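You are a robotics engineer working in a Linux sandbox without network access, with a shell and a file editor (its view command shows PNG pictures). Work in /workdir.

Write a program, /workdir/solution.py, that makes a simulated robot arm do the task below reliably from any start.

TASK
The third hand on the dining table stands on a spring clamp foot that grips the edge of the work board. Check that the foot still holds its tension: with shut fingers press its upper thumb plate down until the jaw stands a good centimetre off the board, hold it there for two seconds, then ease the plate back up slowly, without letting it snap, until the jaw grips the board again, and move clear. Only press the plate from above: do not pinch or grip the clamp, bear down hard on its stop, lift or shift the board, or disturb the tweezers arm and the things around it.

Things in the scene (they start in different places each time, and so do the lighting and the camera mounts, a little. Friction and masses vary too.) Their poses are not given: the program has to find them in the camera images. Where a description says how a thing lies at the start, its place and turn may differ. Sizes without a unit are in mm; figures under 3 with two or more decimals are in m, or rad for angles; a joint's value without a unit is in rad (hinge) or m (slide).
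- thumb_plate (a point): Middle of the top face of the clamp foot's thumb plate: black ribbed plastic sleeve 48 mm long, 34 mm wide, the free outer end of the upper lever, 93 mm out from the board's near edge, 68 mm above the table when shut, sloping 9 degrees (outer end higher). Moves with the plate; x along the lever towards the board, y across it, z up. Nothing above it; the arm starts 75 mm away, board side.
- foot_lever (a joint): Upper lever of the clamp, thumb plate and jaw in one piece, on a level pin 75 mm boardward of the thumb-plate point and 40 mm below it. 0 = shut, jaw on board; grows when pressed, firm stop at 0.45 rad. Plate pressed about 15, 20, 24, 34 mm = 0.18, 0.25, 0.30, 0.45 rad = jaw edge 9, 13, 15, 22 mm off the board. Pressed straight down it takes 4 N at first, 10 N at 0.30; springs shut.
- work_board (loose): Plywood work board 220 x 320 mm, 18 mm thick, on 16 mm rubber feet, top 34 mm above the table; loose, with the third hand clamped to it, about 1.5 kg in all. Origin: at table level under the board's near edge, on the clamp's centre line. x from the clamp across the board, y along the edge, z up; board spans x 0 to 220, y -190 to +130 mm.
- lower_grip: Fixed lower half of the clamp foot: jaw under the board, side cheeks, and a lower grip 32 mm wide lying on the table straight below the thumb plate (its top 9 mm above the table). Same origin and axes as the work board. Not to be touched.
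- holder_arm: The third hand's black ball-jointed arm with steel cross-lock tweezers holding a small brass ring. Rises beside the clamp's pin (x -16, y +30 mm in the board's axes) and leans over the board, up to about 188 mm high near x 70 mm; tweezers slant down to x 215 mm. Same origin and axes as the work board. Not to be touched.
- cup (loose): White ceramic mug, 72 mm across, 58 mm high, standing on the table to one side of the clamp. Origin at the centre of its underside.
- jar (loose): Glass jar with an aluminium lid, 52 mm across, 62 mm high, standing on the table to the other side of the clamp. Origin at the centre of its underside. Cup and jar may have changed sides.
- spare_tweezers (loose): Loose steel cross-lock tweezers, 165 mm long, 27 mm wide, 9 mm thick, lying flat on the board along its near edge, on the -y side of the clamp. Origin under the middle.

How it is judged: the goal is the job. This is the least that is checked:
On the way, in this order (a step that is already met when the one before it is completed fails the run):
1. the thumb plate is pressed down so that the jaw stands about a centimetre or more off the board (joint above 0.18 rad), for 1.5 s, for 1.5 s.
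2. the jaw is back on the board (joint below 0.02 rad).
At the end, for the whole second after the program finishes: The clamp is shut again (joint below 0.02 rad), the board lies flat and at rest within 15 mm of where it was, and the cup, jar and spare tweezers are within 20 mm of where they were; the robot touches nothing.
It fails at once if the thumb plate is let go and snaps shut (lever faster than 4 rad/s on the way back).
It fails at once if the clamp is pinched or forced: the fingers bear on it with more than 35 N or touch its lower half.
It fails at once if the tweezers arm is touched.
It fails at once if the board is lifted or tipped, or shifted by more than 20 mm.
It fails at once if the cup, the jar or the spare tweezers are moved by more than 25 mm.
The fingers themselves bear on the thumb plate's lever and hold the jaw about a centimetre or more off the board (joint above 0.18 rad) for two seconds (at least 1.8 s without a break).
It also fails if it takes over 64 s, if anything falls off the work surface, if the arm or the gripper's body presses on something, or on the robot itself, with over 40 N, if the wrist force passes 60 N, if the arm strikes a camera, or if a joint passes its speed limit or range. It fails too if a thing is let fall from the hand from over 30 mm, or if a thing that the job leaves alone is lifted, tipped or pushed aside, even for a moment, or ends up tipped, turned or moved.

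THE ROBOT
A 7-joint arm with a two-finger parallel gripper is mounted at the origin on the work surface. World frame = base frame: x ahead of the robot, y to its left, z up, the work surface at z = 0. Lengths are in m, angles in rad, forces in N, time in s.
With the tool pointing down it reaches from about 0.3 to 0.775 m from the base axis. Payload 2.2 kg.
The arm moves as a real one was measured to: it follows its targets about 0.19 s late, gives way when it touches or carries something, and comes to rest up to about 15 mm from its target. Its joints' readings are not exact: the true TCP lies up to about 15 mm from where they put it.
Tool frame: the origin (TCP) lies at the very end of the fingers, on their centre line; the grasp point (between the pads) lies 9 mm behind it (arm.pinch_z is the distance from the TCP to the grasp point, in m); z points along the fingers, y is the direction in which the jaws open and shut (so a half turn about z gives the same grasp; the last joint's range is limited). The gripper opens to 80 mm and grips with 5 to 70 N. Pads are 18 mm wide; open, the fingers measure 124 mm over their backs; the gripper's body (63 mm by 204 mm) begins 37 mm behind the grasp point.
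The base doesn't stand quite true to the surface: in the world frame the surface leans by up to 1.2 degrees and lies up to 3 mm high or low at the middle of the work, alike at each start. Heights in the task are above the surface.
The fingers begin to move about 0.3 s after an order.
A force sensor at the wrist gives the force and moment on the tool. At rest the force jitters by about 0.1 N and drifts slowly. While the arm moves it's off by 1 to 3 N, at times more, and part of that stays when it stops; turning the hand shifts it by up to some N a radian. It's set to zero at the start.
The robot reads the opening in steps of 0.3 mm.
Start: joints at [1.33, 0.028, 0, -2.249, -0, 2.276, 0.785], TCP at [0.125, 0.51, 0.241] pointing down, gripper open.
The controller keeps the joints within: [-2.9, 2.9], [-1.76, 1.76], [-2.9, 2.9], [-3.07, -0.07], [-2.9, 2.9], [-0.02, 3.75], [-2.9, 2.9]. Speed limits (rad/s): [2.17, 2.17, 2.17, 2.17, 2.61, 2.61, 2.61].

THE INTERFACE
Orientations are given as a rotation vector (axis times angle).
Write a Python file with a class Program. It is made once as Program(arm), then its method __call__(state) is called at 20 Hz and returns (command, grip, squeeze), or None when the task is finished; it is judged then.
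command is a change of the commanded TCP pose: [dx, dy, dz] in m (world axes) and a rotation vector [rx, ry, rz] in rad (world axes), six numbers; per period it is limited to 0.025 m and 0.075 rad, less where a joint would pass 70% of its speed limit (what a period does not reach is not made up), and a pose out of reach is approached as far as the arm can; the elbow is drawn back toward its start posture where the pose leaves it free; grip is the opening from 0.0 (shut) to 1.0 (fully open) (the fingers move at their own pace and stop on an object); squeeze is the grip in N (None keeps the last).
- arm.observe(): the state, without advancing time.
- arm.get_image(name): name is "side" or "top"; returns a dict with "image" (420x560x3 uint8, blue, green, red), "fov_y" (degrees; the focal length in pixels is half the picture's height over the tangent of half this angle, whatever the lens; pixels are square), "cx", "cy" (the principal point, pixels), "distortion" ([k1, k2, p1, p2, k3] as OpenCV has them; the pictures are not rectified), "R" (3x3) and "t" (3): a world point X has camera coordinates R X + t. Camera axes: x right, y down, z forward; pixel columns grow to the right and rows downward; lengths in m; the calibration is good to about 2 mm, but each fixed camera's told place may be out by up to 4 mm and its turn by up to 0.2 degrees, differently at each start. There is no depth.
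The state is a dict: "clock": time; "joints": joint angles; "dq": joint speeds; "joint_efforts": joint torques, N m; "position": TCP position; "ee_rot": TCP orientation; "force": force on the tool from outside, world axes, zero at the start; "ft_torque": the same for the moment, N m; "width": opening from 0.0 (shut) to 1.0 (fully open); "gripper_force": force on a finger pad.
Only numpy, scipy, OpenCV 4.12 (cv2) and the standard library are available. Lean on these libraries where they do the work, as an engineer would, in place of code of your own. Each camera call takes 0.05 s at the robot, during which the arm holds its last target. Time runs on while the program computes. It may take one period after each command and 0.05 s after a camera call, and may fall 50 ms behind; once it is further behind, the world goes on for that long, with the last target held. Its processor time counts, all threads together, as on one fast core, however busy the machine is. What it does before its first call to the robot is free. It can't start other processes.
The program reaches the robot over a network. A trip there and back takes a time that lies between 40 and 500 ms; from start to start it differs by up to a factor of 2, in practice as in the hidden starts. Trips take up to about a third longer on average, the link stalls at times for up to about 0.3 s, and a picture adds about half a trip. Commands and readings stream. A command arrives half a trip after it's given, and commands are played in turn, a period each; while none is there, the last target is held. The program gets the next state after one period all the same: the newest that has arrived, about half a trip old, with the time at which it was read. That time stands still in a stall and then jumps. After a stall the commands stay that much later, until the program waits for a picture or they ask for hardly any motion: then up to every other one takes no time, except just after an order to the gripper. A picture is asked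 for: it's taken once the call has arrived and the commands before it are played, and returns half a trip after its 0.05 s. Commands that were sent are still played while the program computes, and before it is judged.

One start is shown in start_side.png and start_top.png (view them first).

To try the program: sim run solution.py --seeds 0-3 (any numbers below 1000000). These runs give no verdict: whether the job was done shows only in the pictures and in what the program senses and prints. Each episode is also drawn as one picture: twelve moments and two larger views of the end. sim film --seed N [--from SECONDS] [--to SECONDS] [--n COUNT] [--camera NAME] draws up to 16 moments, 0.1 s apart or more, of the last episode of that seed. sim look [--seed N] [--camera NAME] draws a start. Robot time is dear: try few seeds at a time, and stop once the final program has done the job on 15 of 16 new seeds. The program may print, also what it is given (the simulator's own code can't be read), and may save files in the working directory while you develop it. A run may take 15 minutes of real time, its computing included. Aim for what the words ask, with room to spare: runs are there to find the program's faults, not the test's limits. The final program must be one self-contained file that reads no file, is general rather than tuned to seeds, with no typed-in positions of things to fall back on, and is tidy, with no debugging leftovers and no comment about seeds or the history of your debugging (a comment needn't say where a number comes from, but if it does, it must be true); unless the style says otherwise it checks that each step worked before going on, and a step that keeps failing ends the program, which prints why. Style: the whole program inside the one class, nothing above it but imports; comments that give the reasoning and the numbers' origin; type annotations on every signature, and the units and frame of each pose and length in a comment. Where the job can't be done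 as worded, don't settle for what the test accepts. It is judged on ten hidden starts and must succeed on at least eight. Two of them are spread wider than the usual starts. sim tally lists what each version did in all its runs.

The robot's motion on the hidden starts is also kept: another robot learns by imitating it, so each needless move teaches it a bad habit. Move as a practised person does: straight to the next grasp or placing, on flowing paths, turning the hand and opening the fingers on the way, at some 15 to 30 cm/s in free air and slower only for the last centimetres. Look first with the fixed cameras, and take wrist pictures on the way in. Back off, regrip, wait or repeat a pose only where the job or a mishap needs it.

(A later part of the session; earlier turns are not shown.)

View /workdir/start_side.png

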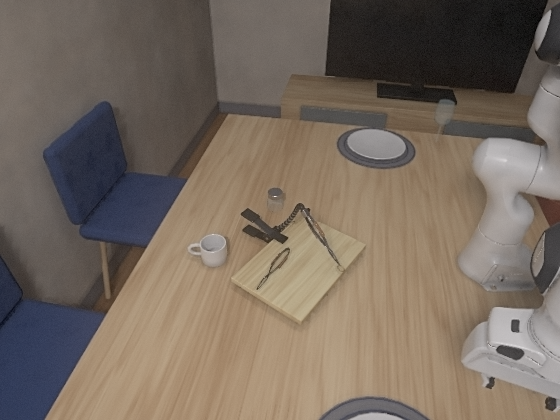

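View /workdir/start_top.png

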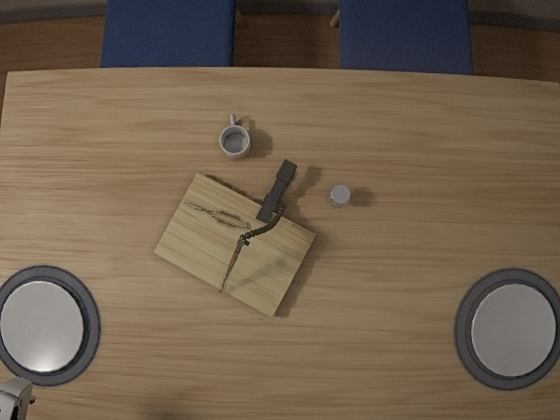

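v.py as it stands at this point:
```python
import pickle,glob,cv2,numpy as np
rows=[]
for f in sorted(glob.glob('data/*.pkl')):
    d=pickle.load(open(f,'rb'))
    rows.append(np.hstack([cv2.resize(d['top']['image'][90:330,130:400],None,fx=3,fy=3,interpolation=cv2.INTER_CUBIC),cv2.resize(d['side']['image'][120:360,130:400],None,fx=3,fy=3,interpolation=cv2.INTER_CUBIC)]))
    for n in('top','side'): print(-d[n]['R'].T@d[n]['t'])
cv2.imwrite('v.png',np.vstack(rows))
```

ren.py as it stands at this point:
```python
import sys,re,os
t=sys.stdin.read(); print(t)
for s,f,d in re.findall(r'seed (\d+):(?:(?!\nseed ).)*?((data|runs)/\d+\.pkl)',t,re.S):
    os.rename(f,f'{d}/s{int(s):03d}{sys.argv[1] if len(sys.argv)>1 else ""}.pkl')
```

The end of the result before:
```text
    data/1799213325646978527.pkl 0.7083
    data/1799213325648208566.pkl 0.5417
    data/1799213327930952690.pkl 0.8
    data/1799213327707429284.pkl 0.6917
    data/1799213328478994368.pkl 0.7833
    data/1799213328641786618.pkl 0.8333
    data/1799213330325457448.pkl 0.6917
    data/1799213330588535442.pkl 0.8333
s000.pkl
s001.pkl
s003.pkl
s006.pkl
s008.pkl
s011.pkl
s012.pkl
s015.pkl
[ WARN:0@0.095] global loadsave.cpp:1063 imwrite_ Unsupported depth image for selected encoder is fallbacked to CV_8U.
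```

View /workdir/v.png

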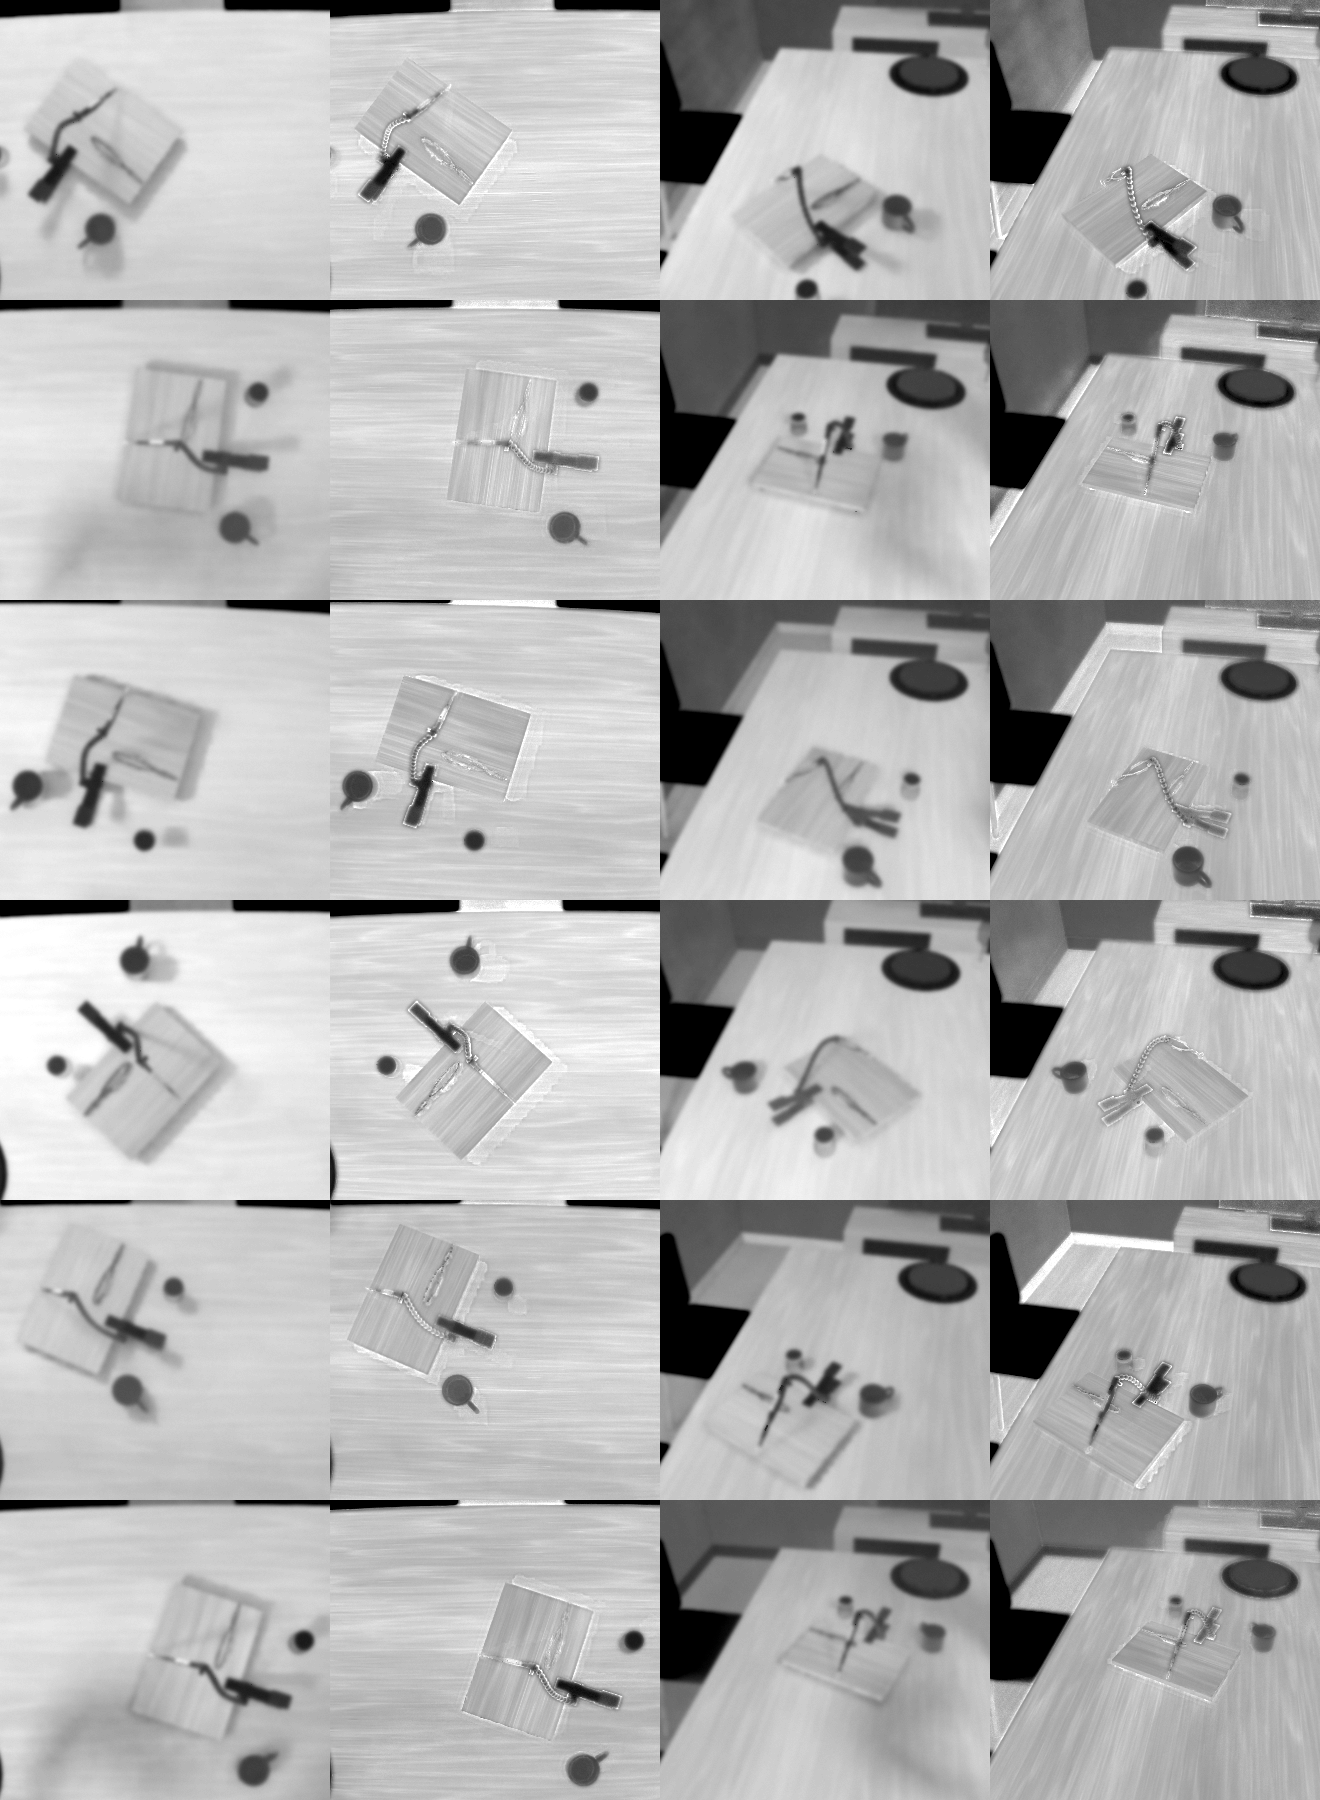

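```bash
cd /workdir; cat > fitgeo.py <<'E'
import pickle,glob,cv2,numpy as np,time
from scipy.optimize import least_squares
def proj(c,P):
    X=np.asarray(P).reshape(-1,3)@c['R'].T+c['t']; u=X[:,:2]/X[:,2:]
    f=210/np.tan(np.radians(c['fov_y'])/2)
    return u*(1+c['distortion'][0]*(u**2).sum(1,keepdims=True))*f+[c['cx'],c['cy']], f/X[:,2]
def cue(c):
    im=c['image']; bg=cv2.medianBlur(im,61).astype('f4'); i=im.astype('f4')
    ch=(i[...,2]-i[...,0])/np.maximum(bg[...,2]-bg[...,0],20)
    lu=i[...,2]/np.maximum(bg[...,2],20)
    c['grey']=np.clip((.75-ch)/.45,0,1)
    c['m']=np.clip((.85-lu)/.3,0,1)*np.clip((.9-ch)/.3,0,1)
def coarse(c):
    xs,ys=np.meshgrid(np.arange(.15,.9,.004),np.arange(-.5,.5,.004))
    uv=proj(c,np.dstack([xs,ys,xs*0+.05]))[0].reshape(*xs.shape,2).astype('f4')
    m=cv2.remap(c['grey'],uv,None,cv2.INTER_LINEAR)
    best=(-1,)
    for a in np.arange(0,180,6):
        T=np.zeros((51,51),'f4');cv2.fillConvexPoly(T,np.int32(cv2.boxPoints(((25,25),(37,7),float(a)))*16),1,shift=4)
        T=cv2.GaussianBlur(T,(0,0),1)
        _,v,_,l=cv2.minMaxLoc(cv2.matchTemplate(m,T-T.mean(),cv2.TM_CCORR))
        if v>best[0]:best=(v,xs[l[1]+25,l[0]+25],ys[l[1]+25,l[0]+25],np.radians(a))
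    return best
G0=dict(ts=7,x1=-10,z1=42,x2=32,z2=38,w=13,zs=62,th=3,lx=-117,lx1=-70,lz=12,cx0=-35,cx1=-3,cw=16,cz=38,bx0=-26,bx1=-6,by=40,bz0=15,bz1=35,
 a0x=-16,a0y=30,a0z=35,a1x=0,a1y=35,a1z=90,a2x=30,a2y=25,a2z=145,a3x=70,a3y=0,a3z=180,ar=6.5)
def parts(g):
    def ex(pr,y0,y1): return np.array([(x,y,z) for x,z in pr for y in(y0,y1)])/1e3
    def slab(a,b,t,w): return ex([a,b,(a[0],a[1]-t),(b[0],b[1]-t)],-w,w)
    return [slab((-116.7,71.8),(-69.3,64.2),g['ts'],17),slab((-70,g['zs']),(g['x1'],g['z1']),g['th'],g['w']),slab((g['x1'],g['z1']),(g['x2'],g['z2']),g['th']+1,g['w']),
     slab((g['lx'],9),(g['lx1'],9),8,16),slab((g['lx1'],7),(-5,g['lz']),3,g['w']),slab((g['cx0'],g['cz']),(g['cx1'],g['cz']),g['cz']-10,g['cw']),
     ex([(g['bx0'],g['bz0']),(g['bx1'],g['bz0']),(g['bx0'],g['bz1']),(g['bx1'],g['bz1'])],13,g['by'])], np.array([[g[f'a{i}{k}'] for k in'xyz'] for i in range(4)])/1e3
def place(P,p):
    c,s=np.cos(p[3]),np.sin(p[3]); return P@np.array([[c,s,0],[-s,c,0],[0,0,1]])+p[:3]
S=6;W=56
def render(c,p,g,o):
    im=np.zeros((2*W*S,2*W*S),'u1'); B,A=parts(g)
    px=lambda P:((proj(c,place(P,p))[0]-o+.5)*S-.5)*16
    for b in B: cv2.fillConvexPoly(im,cv2.convexHull(np.int32(px(b))),255,shift=4)
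    sc=proj(c,place(A,p))[1]; a=px(A)
    for i in range(3):
        d=a[i+1]-a[i]; n=np.array([d[1],-d[0]])/np.linalg.norm(d)*g['ar']/1e3*sc[i]*S*16
        cv2.fillConvexPoly(im,np.int32([a[i]+n,a[i+1]+n,a[i+1]-n,a[i]-n]),255,shift=4)
    return cv2.resize(im,(2*W,2*W),interpolation=cv2.INTER_AREA).astype('f4')/255
def res(d,p,g,sg=1):
    return np.concatenate([cv2.GaussianBlur(render(d[n],p,g,d[n]['o'])-d[n]['roi'],(0,0),sg).ravel() for n in('top','side')])
def gn(f,x,h,it=8):
    for _ in range(it):
        r=f(x);J=np.array([(f(x+e)-f(x-e))/2 for e in np.diag(h)]).T.astype('f8')
        x=x-h*np.linalg.solve(J.T@J+.02*np.eye(len(x)),J.T@r)
    return x,(f(x)**2).sum()
H=np.array([.001,.001,.001,.015])
if __name__=='__main__':
  D=[];g=dict(G0)
  for f in sorted(glob.glob('data/*.pkl')):
    d=pickle.load(open(f,'rb'))
    for n in('top','side'):cue(d[n])
    v,x,y,a=coarse(d['top'])
    for n in('top','side'):
        c=d[n];c['o']=np.int32(proj(c,[x,y,.06])[0][0])-W; c['roi']=c['m'][c['o'][1]:,c['o'][0]:][:2*W,:2*W]
    R=[gn(lambda p:res(d,p,g,2),np.array([x+.042*np.cos(b),y+.042*np.sin(b),0,b]),H) for b in(a,a+np.pi)]
    d['p']=min(R,key=lambda r:r[1])[0];print(f,v,d['p'].round(4),[r[1] for r in R]);D.append(d)
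  K=list(g)
  for it in range(6):
    x,e=gn(lambda x:np.concatenate([res(d,d['p'],dict(zip(K,x))) for d in D]+[(x-list(G0.values()))*.15]),np.array(list(g.values()),float),np.ones(len(K)),2);g=dict(zip(K,x))
    for d in D:d['p'],_=gn(lambda p:res(d,p,g),d['p'],H,3)
  print(e,{k:round(float(v),1) for k,v in g.items()})
  o=[]
  for d in D:
    print(d['p'].round(4))
    for n in('top','side'):
        c=d[n];im=cv2.resize(c['image'][c['o'][1]:,c['o'][0]:][:2*W,:2*W],None,fx=4,fy=4,interpolation=cv2.INTER_CUBIC)
        r=cv2.resize(render(c,d['p'],g,c['o']),None,fx=4,fy=4)
        cv2.drawContours(im,cv2.findContours((r>.5).astype('u1'),cv2.RETR_LIST,1)[0],-1,(0,255,0),1);o.append(im)
  cv2.imwrite('v.png',np.vstack([np.hstack(o[i:i+4]) for i in range(0,16,4)]))
E
time python3 fitgeo.py
```

View /workdir/v.png

```text
data/s000.pkl 219.01593017578125 [ 0.6339 -0.0623 -0.0048  0.1477] [np.float32(239.71242), np.float32(949.76666)]
data/s001.pkl 221.67886352539062 [ 5.6880e-01  2.5840e-01 -2.8000e-03  5.7174e+00] [np.float32(1531.2849), np.float32(906.04333)]
data/s003.pkl 220.1764678955078 [ 5.4240e-01 -2.1530e-01  1.5000e-03  2.5092e+00] [np.float32(651.7821), np.float32(1217.5375)]
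data/s006.pkl 217.15988159179688 [ 0.5659 -0.1049  0.0045  1.458 ] [np.float32(291.3756), np.float32(755.5242)]
data/s008.pkl 225.3389892578125 [5.1000e-01 1.6100e-01 1.2000e-03 6.0543e+00] [np.float32(1000.42255), np.float32(389.5066)]
data/s011.pkl 215.15243530273438 [0.6043 0.1408 0.0042 3.9861] [np.float32(1146.592), np.float32(423.9356)]
data/s012.pkl 220.82138061523438 [ 5.683e-01  1.125e-01 -4.000e-04  2.491e+00] [np.float32(721.62756), np.float32(1345.0076)]
data/s015.pkl 209.8328857421875 [ 6.208e-01  1.530e-01 -5.000e-04  1.179e+00] [np.float32(598.6714), np.float32(1108.3225)]
4411.4338253833175 {'ts': 4.5, 'x1': -11.9, 'z1': 42.5, 'x2': 30.7, 'z2': 39.3, 'w': 14.2, 'zs': 57.7, 'th': 3.2, 'lx': -119.0, 'lx1': -76.0, 'lz': 22.6, 'cx0': -33.4, 'cx1': -13.3, 'cw': 18.9, 'cz': 42.1, 'bx0': -31.9, 'bx1': -4.5, 'by': 37.7, 'bz0': 29.8, 'bz1': 35.3, 'a0x': -18.0, 'a0y': 29.8, 'a0z': 35.5, 'a1x': 22.0, 'a1y': 31.2, 'a1z': 93.0, 'a2x': 49.4, 'a2y': 22.7, 'a2z': 159.6, 'a3x': 89.4, 'a3y': -10.4, 'a3z': 188.0, 'ar': 5.8}
[ 0.6307 -0.0639 -0.0041  0.1249]
[ 5.6550e-01  2.5870e-01 -6.0000e-04  5.6837e+00]
[ 5.4480e-01 -2.1600e-01  2.0000e-04  2.4925e+00]
[ 5.6660e-01 -1.0830e-01 -4.0000e-04  1.4448e+00]
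[5.0790e-01 1.6050e-01 1.6000e-03 6.0343e+00]
[0.6056 0.1421 0.0052 3.9904]
[ 0.572   0.1126 -0.      2.4664]
[ 0.6228  0.1504 -0.0025  1.1663]

real	0m10.727s
user	0m14.235s
sys	0m0.735s
```

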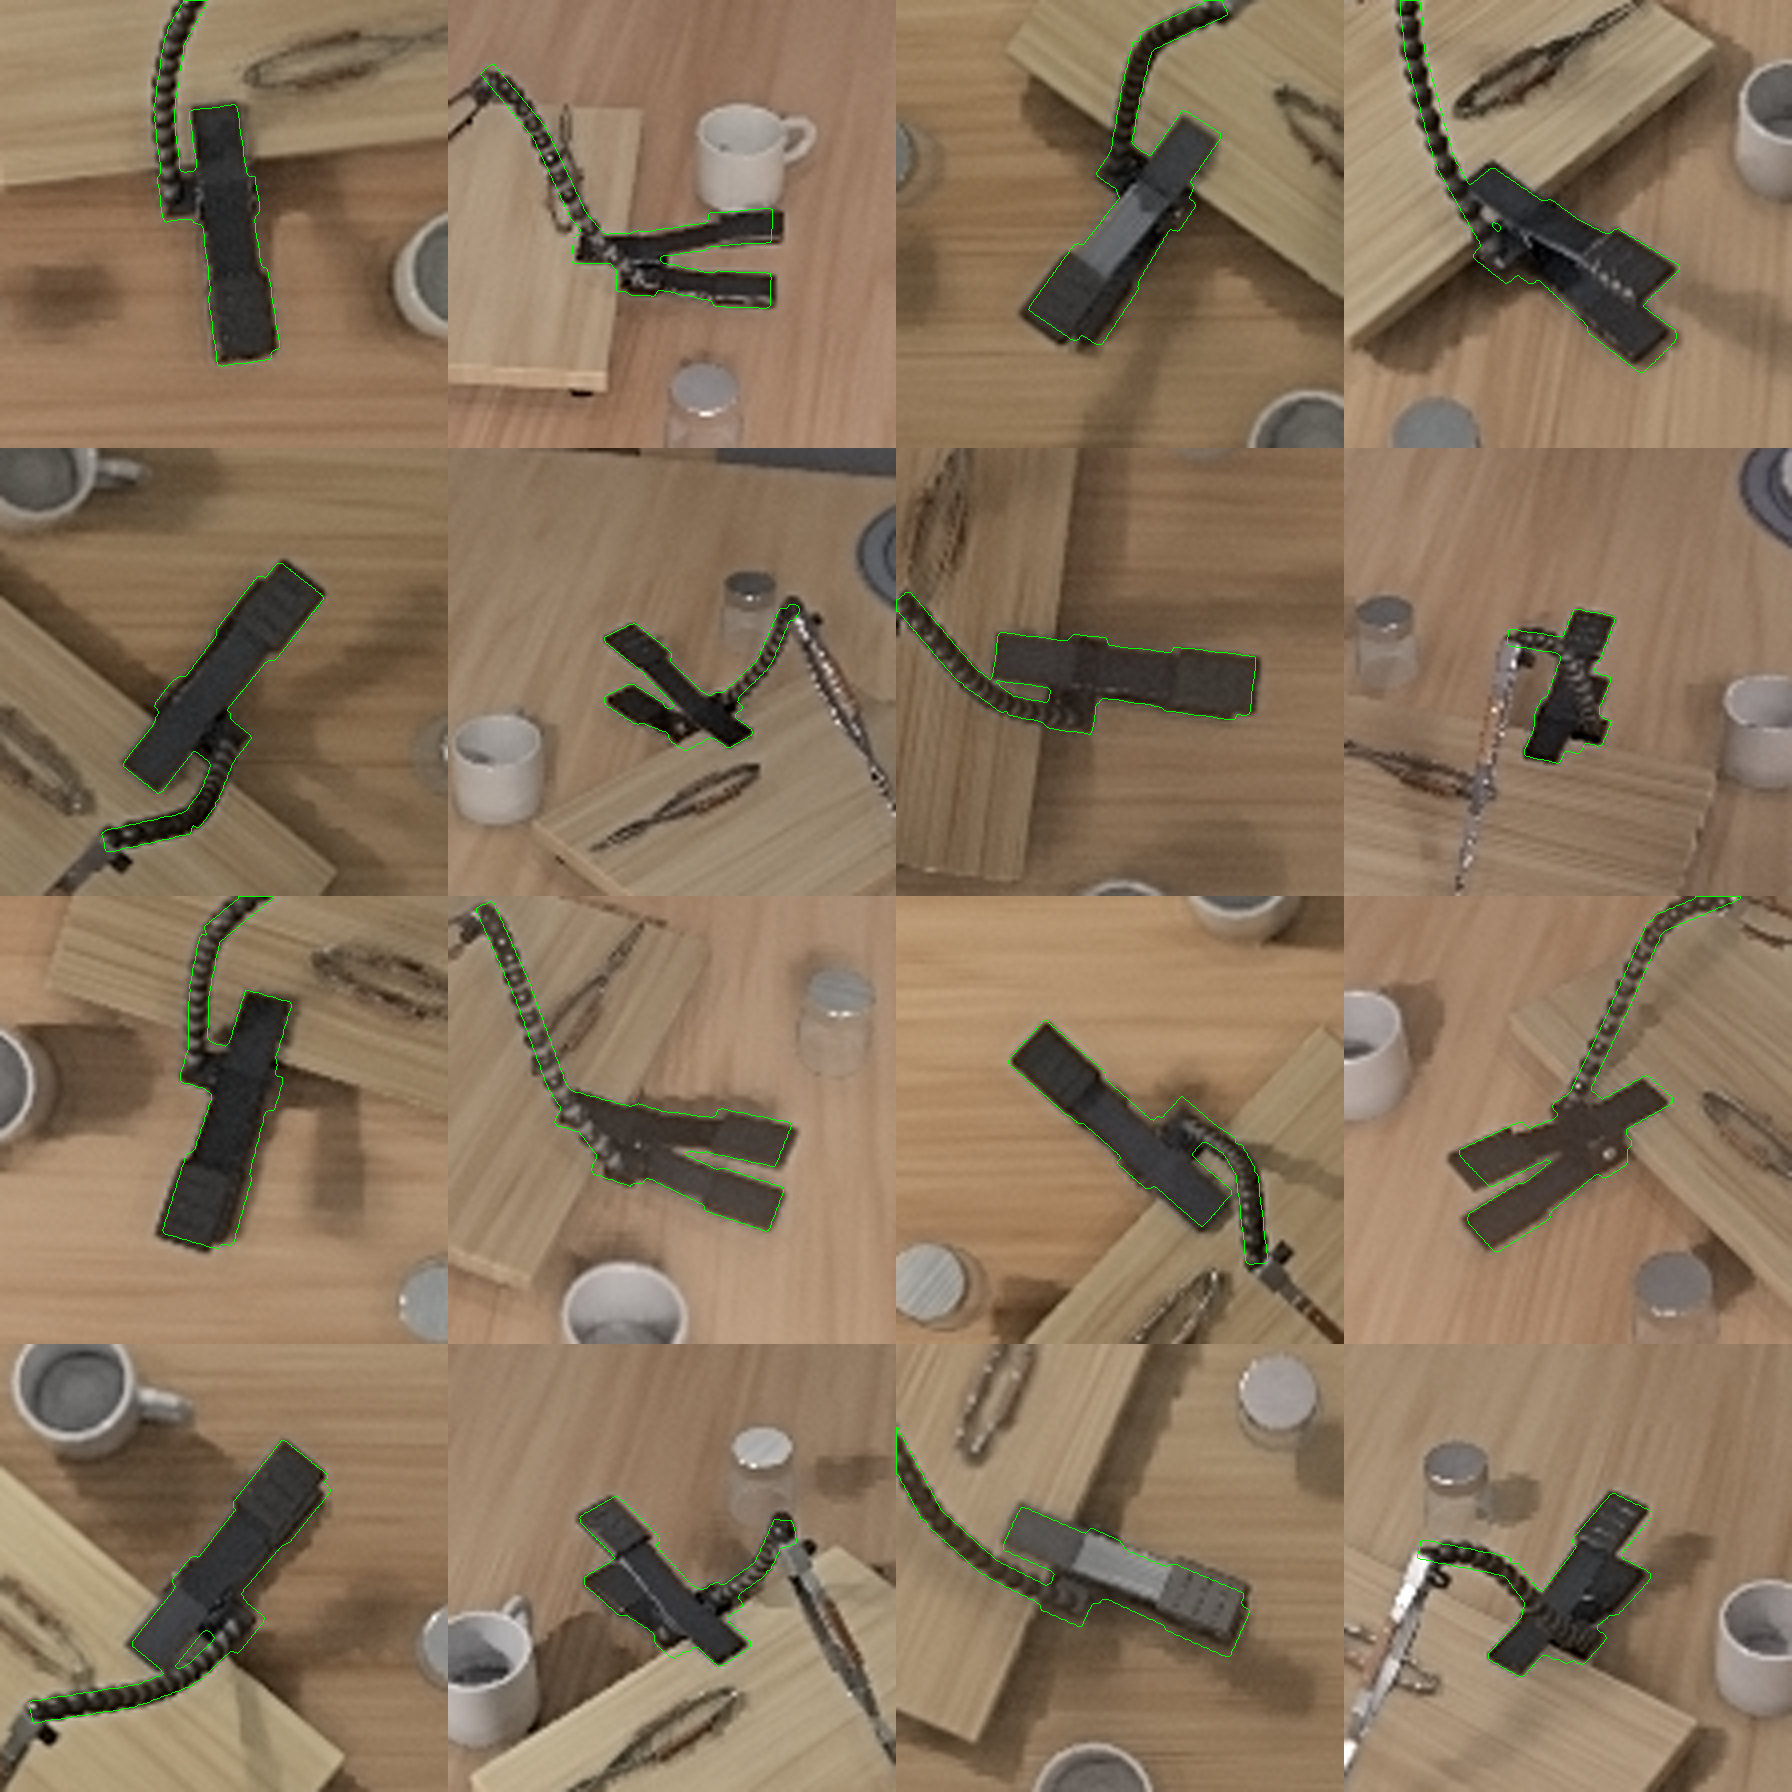

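```bash
cd /workdir; cat > v.py <<'E'
from fitgeo import *
from scipy.spatial.transform import Rotation as Ro
o=[]
for f in sorted(glob.glob('data/*.pkl')):
    d=pickle.load(open(f,'rb'));c=d['side'];st=d['st'];R=Ro.from_rotvec(st['ee_rot']).as_matrix()
    im=cv2.copyMakeBorder(c['image'],0,60,0,60,0)
    u=np.int32(proj(c,st['position'])[0][0])-[70,85]
    im=cv2.resize(im[u[1]:u[1]+110,u[0]:u[0]+120],None,fx=4,fy=4,interpolation=cv2.INTER_CUBIC)
    for s in(1,-1):
        P=np.array([[.009,.04*s,0],[-.009,.04*s,0],[-.009,.04*s,-.018],[.009,.04*s,-.018]])@R.T+st['position']
        cv2.polylines(im,[np.int32((proj(c,P)[0]-u+.5)*4)],True,(0,255,0))
    o.append(im)
cv2.imwrite('v.png',np.vstack([np.hstack(o[i:i+4]) for i in (0,4)]))
E
python3 v.py
```

View /workdir/v.png

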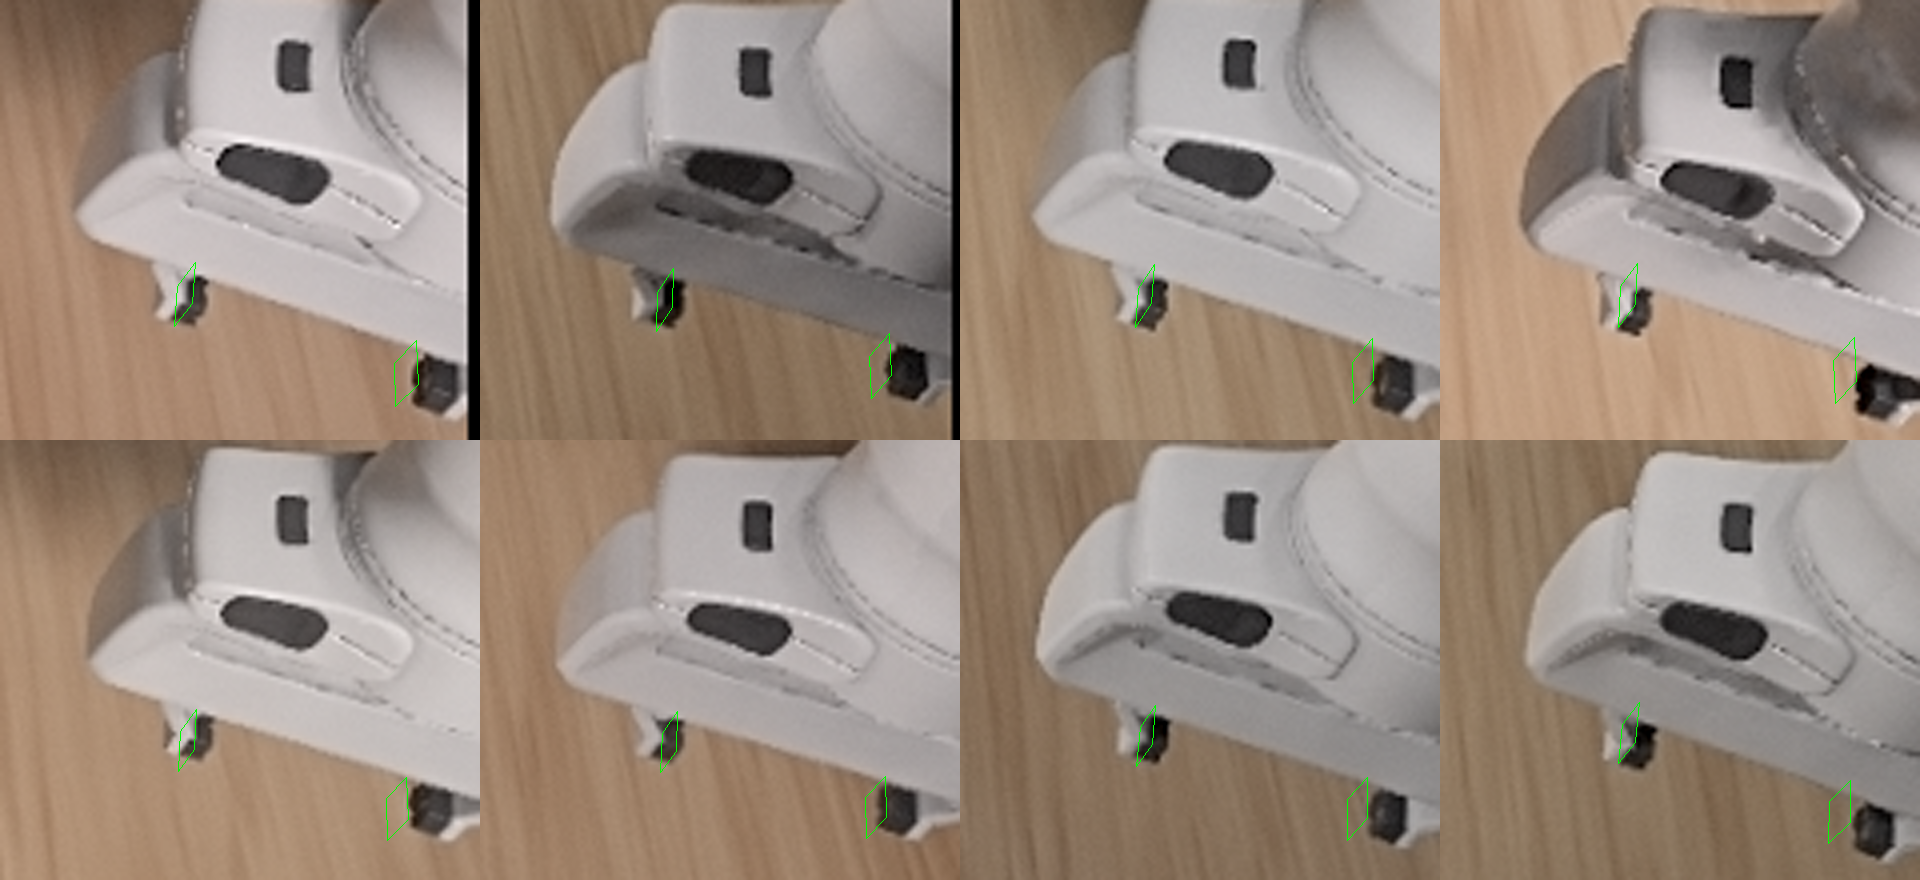

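```bash
cd /workdir; mkdir -p runs; python3 - <<'E'
src=open('fitgeo.py').read().split("if __name__")[0]
src+='''
from scipy.spatial.transform import Rotation as Ro
G={'ts': 4.5, 'x1': -11.9, 'z1': 42.5, 'x2': 30.7, 'z2': 39.3, 'w': 14.2, 'zs': 57.7, 'th': 3.2, 'lx': -119.0, 'lx1': -76.0, 'lz': 22.6, 'cx0': -33.4, 'cx1': -13.3, 'cw': 18.9, 'cz': 42.1, 'bx0': -31.9, 'bx1': -4.5, 'by': 37.7, 'bz0': 29.8, 'bz1': 35.3, 'a0x': -18.0, 'a0y': 29.8, 'a0z': 35.5, 'a1x': 22.0, 'a1y': 31.2, 'a1z': 93.0, 'a2x': 49.4, 'a2y': 22.7, 'a2z': 159.6, 'a3x': 89.4, 'a3y': -10.4, 'a3z': 188.0, 'ar': 5.8}
class Program:
    def __init__(s,arm):
        s.arm=arm;s.log=[];s.pics=[];s.gen=s.run();s.ph=''
    def __call__(s,st):
        s.st=st
        r=next(s.gen,None)
        if r is None:
            f='runs/%d.pkl'%time.time_ns();print(f);pickle.dump(dict(log=s.log,pics=s.pics,p=s.p),open(f,'wb'));return None
        s.log.append(dict(st,cmd=s.cmd.copy(),ph=s.ph))
        return r,0.,20
    def go(s,p,dy=0):
        d=p-s.cmd;s.cmd=np.array(p);return np.r_[d,0,0,dy]
    def snap(s):
        d={n:s.arm.get_image(n) for n in('top','side')};d['st']=s.arm.observe();d['ph']=s.ph;s.pics.append(d);return {n:dict(d[n]) for n in('top','side')}
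    def wait(s,t):
        for _ in range(int(t*20)): yield np.zeros(6)
    def run(s):
        s.cmd=s.st['position'].copy()
        d=s.snap()
        for n in('top','side'):cue(d[n])
        v,x,y,a=coarse(d['top'])
        for n in('top','side'):
            c=d[n];c['o']=np.int32(proj(c,[x,y,.06])[0][0])-W; c['roi']=c['m'][c['o'][1]:,c['o'][0]:][:2*W,:2*W]
        R=[gn(lambda p:res(d,p,G,2),np.array([x+.042*np.cos(b),y+.042*np.sin(b),0,b]),H,5) for b in(a,a+np.pi)]
        p=s.p=min(R,key=lambda r:r[1])[0]
        T=place(np.array([-.095,0,.068]),p);print(p,T)
        X=Ro.from_rotvec(s.st['ee_rot']).as_matrix()[:,0]
        dy=(p[3]-np.arctan2(X[1],X[0])+np.pi/2)%np.pi-np.pi/2
        P0=s.cmd.copy();P3=T+[0,0,.04];P2=np.r_[T[:2],.36];P1=np.r_[(P0[:2]+T[:2])/2+[.08,0],.3]
        N=70;y0=0;s.ph='fly'
        for i in range(1,N+1):
            u=i/N;u=u*u*(3-2*u);w=min(1,i/N/.7);w=w*w*(3-2*w)*dy
            yield s.go((1-u)**3*P0+3*u*(1-u)**2*P1+3*u*u*(1-u)*P2+u**3*P3,w-y0);y0=w
        s.ph='hover'
        yield from s.wait(1.5)
        e=P3-s.st['position'];print('err',e)
        for i in range(10): yield s.go(s.cmd+e/10)
        yield from s.wait(1)
        print('err',P3-s.st['position'])
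        s.snap();s.ph='down';f0=s.st['force'][2]
        while s.st['position'][2]>T[2]-.021 and s.st['force'][2]-f0<13: yield s.go(s.cmd-[0,0,.001])
        s.ph='hold'
        yield from s.wait(2)
        s.snap();s.ph='up'
        while s.st['position'][2]<T[2]+.02: yield s.go(s.cmd+[0,0,.001])
        yield from s.wait(.5)
'''
open('explore.py','w').write(src)
E
sim run explore.py --seeds 0,3,11,15 | python3 ren.py a
cat > plot.py <<'E'
import pickle,sys,numpy as np,cv2
def panel(t,Y,lo,hi,title,W=900,Hh=260):
    im=np.full((Hh,W,3),255,'u1')
    for v in np.linspace(lo,hi,5): y=int((hi-v)/(hi-lo)*(Hh-1));cv2.line(im,(0,y),(W,y),(220,)*3);cv2.putText(im,'%g'%v,(0,max(y,12)),0,.4,(0,0,0))
    for s in range(int(t[0])+1,int(t[-1])+1): x=int((s-t[0])/(t[-1]-t[0])*W);cv2.line(im,(x,0),(x,Hh),(220,)*3);cv2.putText(im,str(s),(x,Hh-3),0,.4,(0,0,0))
    for y,c in zip(Y,[(0,0,255),(0,160,0),(255,0,0),(0,0,0),(200,0,200)]):
        cv2.polylines(im,[np.int32(np.c_[(t-t[0])/(t[-1]-t[0])*W,(hi-y)/(hi-lo)*Hh])],False,c,1,16)
    cv2.putText(im,title,(60,15),0,.5,(0,0,0));return im
o=[]
for f in sys.argv[1:]:
    d=pickle.load(open(f,'rb'));L=d['log'];g=lambda k:np.array([l[k] for l in L]);t=g('clock');p=d['p']
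    T=p[:3]+[-.095*np.cos(p[3]),-.095*np.sin(p[3]),.068]
    e=(g('position')-T)*1e3;c=(g('cmd')-T)*1e3
    o.append(np.hstack([panel(t,[*e.T,c[:,2]],-40,40,f+' pos xyz, cmd z'),panel(t,g('force').T,-5,15,'force')]))
cv2.imwrite('v.png',np.vstack(o))
E
python3 plot.py runs/*a.pkl
```

View /workdir/v.png

```text
seed 0: ran (21.22 s, 0.13 s of it while the program computed)
  peaks (forces smoothed over 0.04 s; joint_speed as a share of its limit): {'wrist_N': 18.49, 'joint_speed': 0.27}
  printed:
    [ 0.63101285 -0.06410356 -0.00420627  0.12634979] [ 0.53677015 -0.07607488  0.06379373]
    err [ 0.00335125 -0.00070696  0.0004932 ]
    err [-0.00020369  0.00022464 -0.00019284]
    runs/1799213452579625851.pkl
seed 3: ran (23.08 s, 0.13 s of it while the program computed)
  peaks (forces smoothed over 0.04 s; joint_speed as a share of its limit): {'wrist_N': 12.0, 'joint_speed': 0.68}
  printed:
    [ 5.44291622e-01 -2.15560436e-01  8.45427504e-04  2.49455800e+00] [ 0.62008974 -0.27282863  0.06884543]
    err [ 0.00395385 -0.00481393  0.00393236]
    err [-9.86871281e-04 -5.11799233e-05 -4.42498229e-05]
    runs/1799213453110793439.pkl
seed 11: ran (22.98 s, 0.13 s of it while the program computed)
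  peaks (forces smoothed over 0.04 s; joint_speed as a share of its limit): {'wrist_N': 9.59, 'joint_speed': 0.23}
  printed:
    [0.60569997 0.14195585 0.00452919 3.99006521] [0.66850731 0.21323164 0.07252919]
    err [ 0.00498546  0.00205693 -0.0014389 ]
    err [ 0.00027887  0.00019987 -0.00131804]
    runs/1799213453346175705.pkl
seed 15: ran (22.81 s, 0.12 s of it while the program computed)
  peaks (forces smoothed over 0.04 s; joint_speed as a share of its limit): {'wrist_N': 18.29, 'joint_speed': 0.23}
  printed:
    [ 0.62176471  0.15043531 -0.00282359  1.16180777] [0.58398497 0.06327058 0.06517641]
    err [ 0.00382075  0.00042636 -0.0003719 ]
    err [ 0.00041428  0.00011689 -0.00144957]
    runs/1799213453431418790.pkl
seed 0 drawn, picture: /workdir/pics/film_14_0.png
seed 3 drawn, picture: /workdir/pics/film_14_3.png
seed 11 drawn, picture: /workdir/pics/film_14_11.png
seed 15 drawn, picture: /workdir/pics/film_14_15.png
4 run
```

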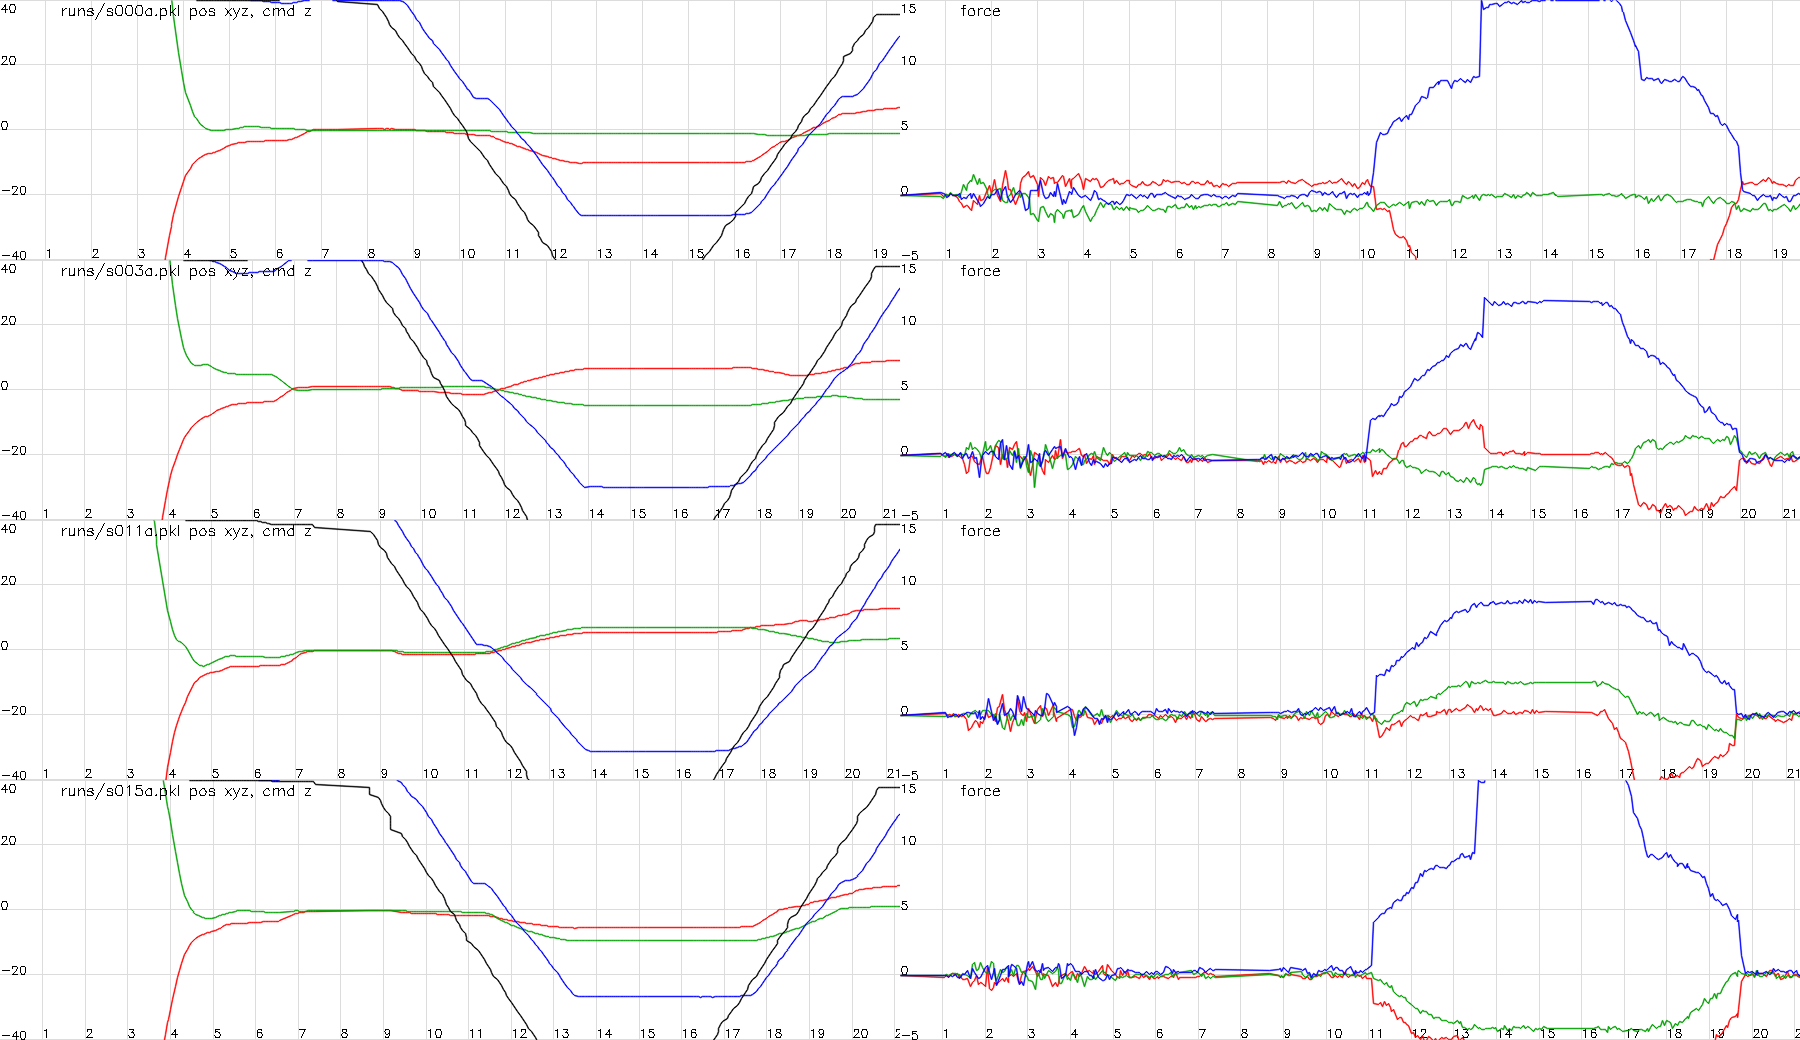

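```bash
cd /workdir; cat > v.py <<'E'
from fitgeo import *
import sys
from scipy.spatial.transform import Rotation as Ro
rows=[]
for f in sys.argv[1:]:
  D=pickle.load(open(f,'rb'));o=[]
  for d,n in((D['pics'][1],'top'),(D['pics'][1],'side'),(D['pics'][2],'side')):
    c=d[n];st=d['st'];R=Ro.from_rotvec(st['ee_rot']).as_matrix()
    w,k=(75,3.2) if n=='top' else (40,6)
    u=np.int32(proj(c,st['position']+[0,0,.08 if n=='top' else .02])[0][0])-w
    im=cv2.resize(c['image'][u[1]:u[1]+2*w,u[0]:u[0]+2*w],None,fx=k,fy=k,interpolation=cv2.INTER_CUBIC)
    for P in([[.009,.008,0],[-.009,.008,0],[-.009,-.008,0],[.009,-.008,0]],[[.0315,.102,-.046],[-.0315,.102,-.046],[-.0315,-.102,-.046],[.0315,-.102,-.046]]):
        P=np.array(P)@R.T+st['position']
        cv2.polylines(im,[np.int32((proj(c,P)[0]-u+.5)*k)],True,(0,255,0))
    o.append(im)
  rows.append(np.hstack(o))
cv2.imwrite('v.png',np.vstack(rows))
E
python3 v.py runs/*a.pkl
```

View /workdir/v.png

View /workdir/pics/film_14_3.png

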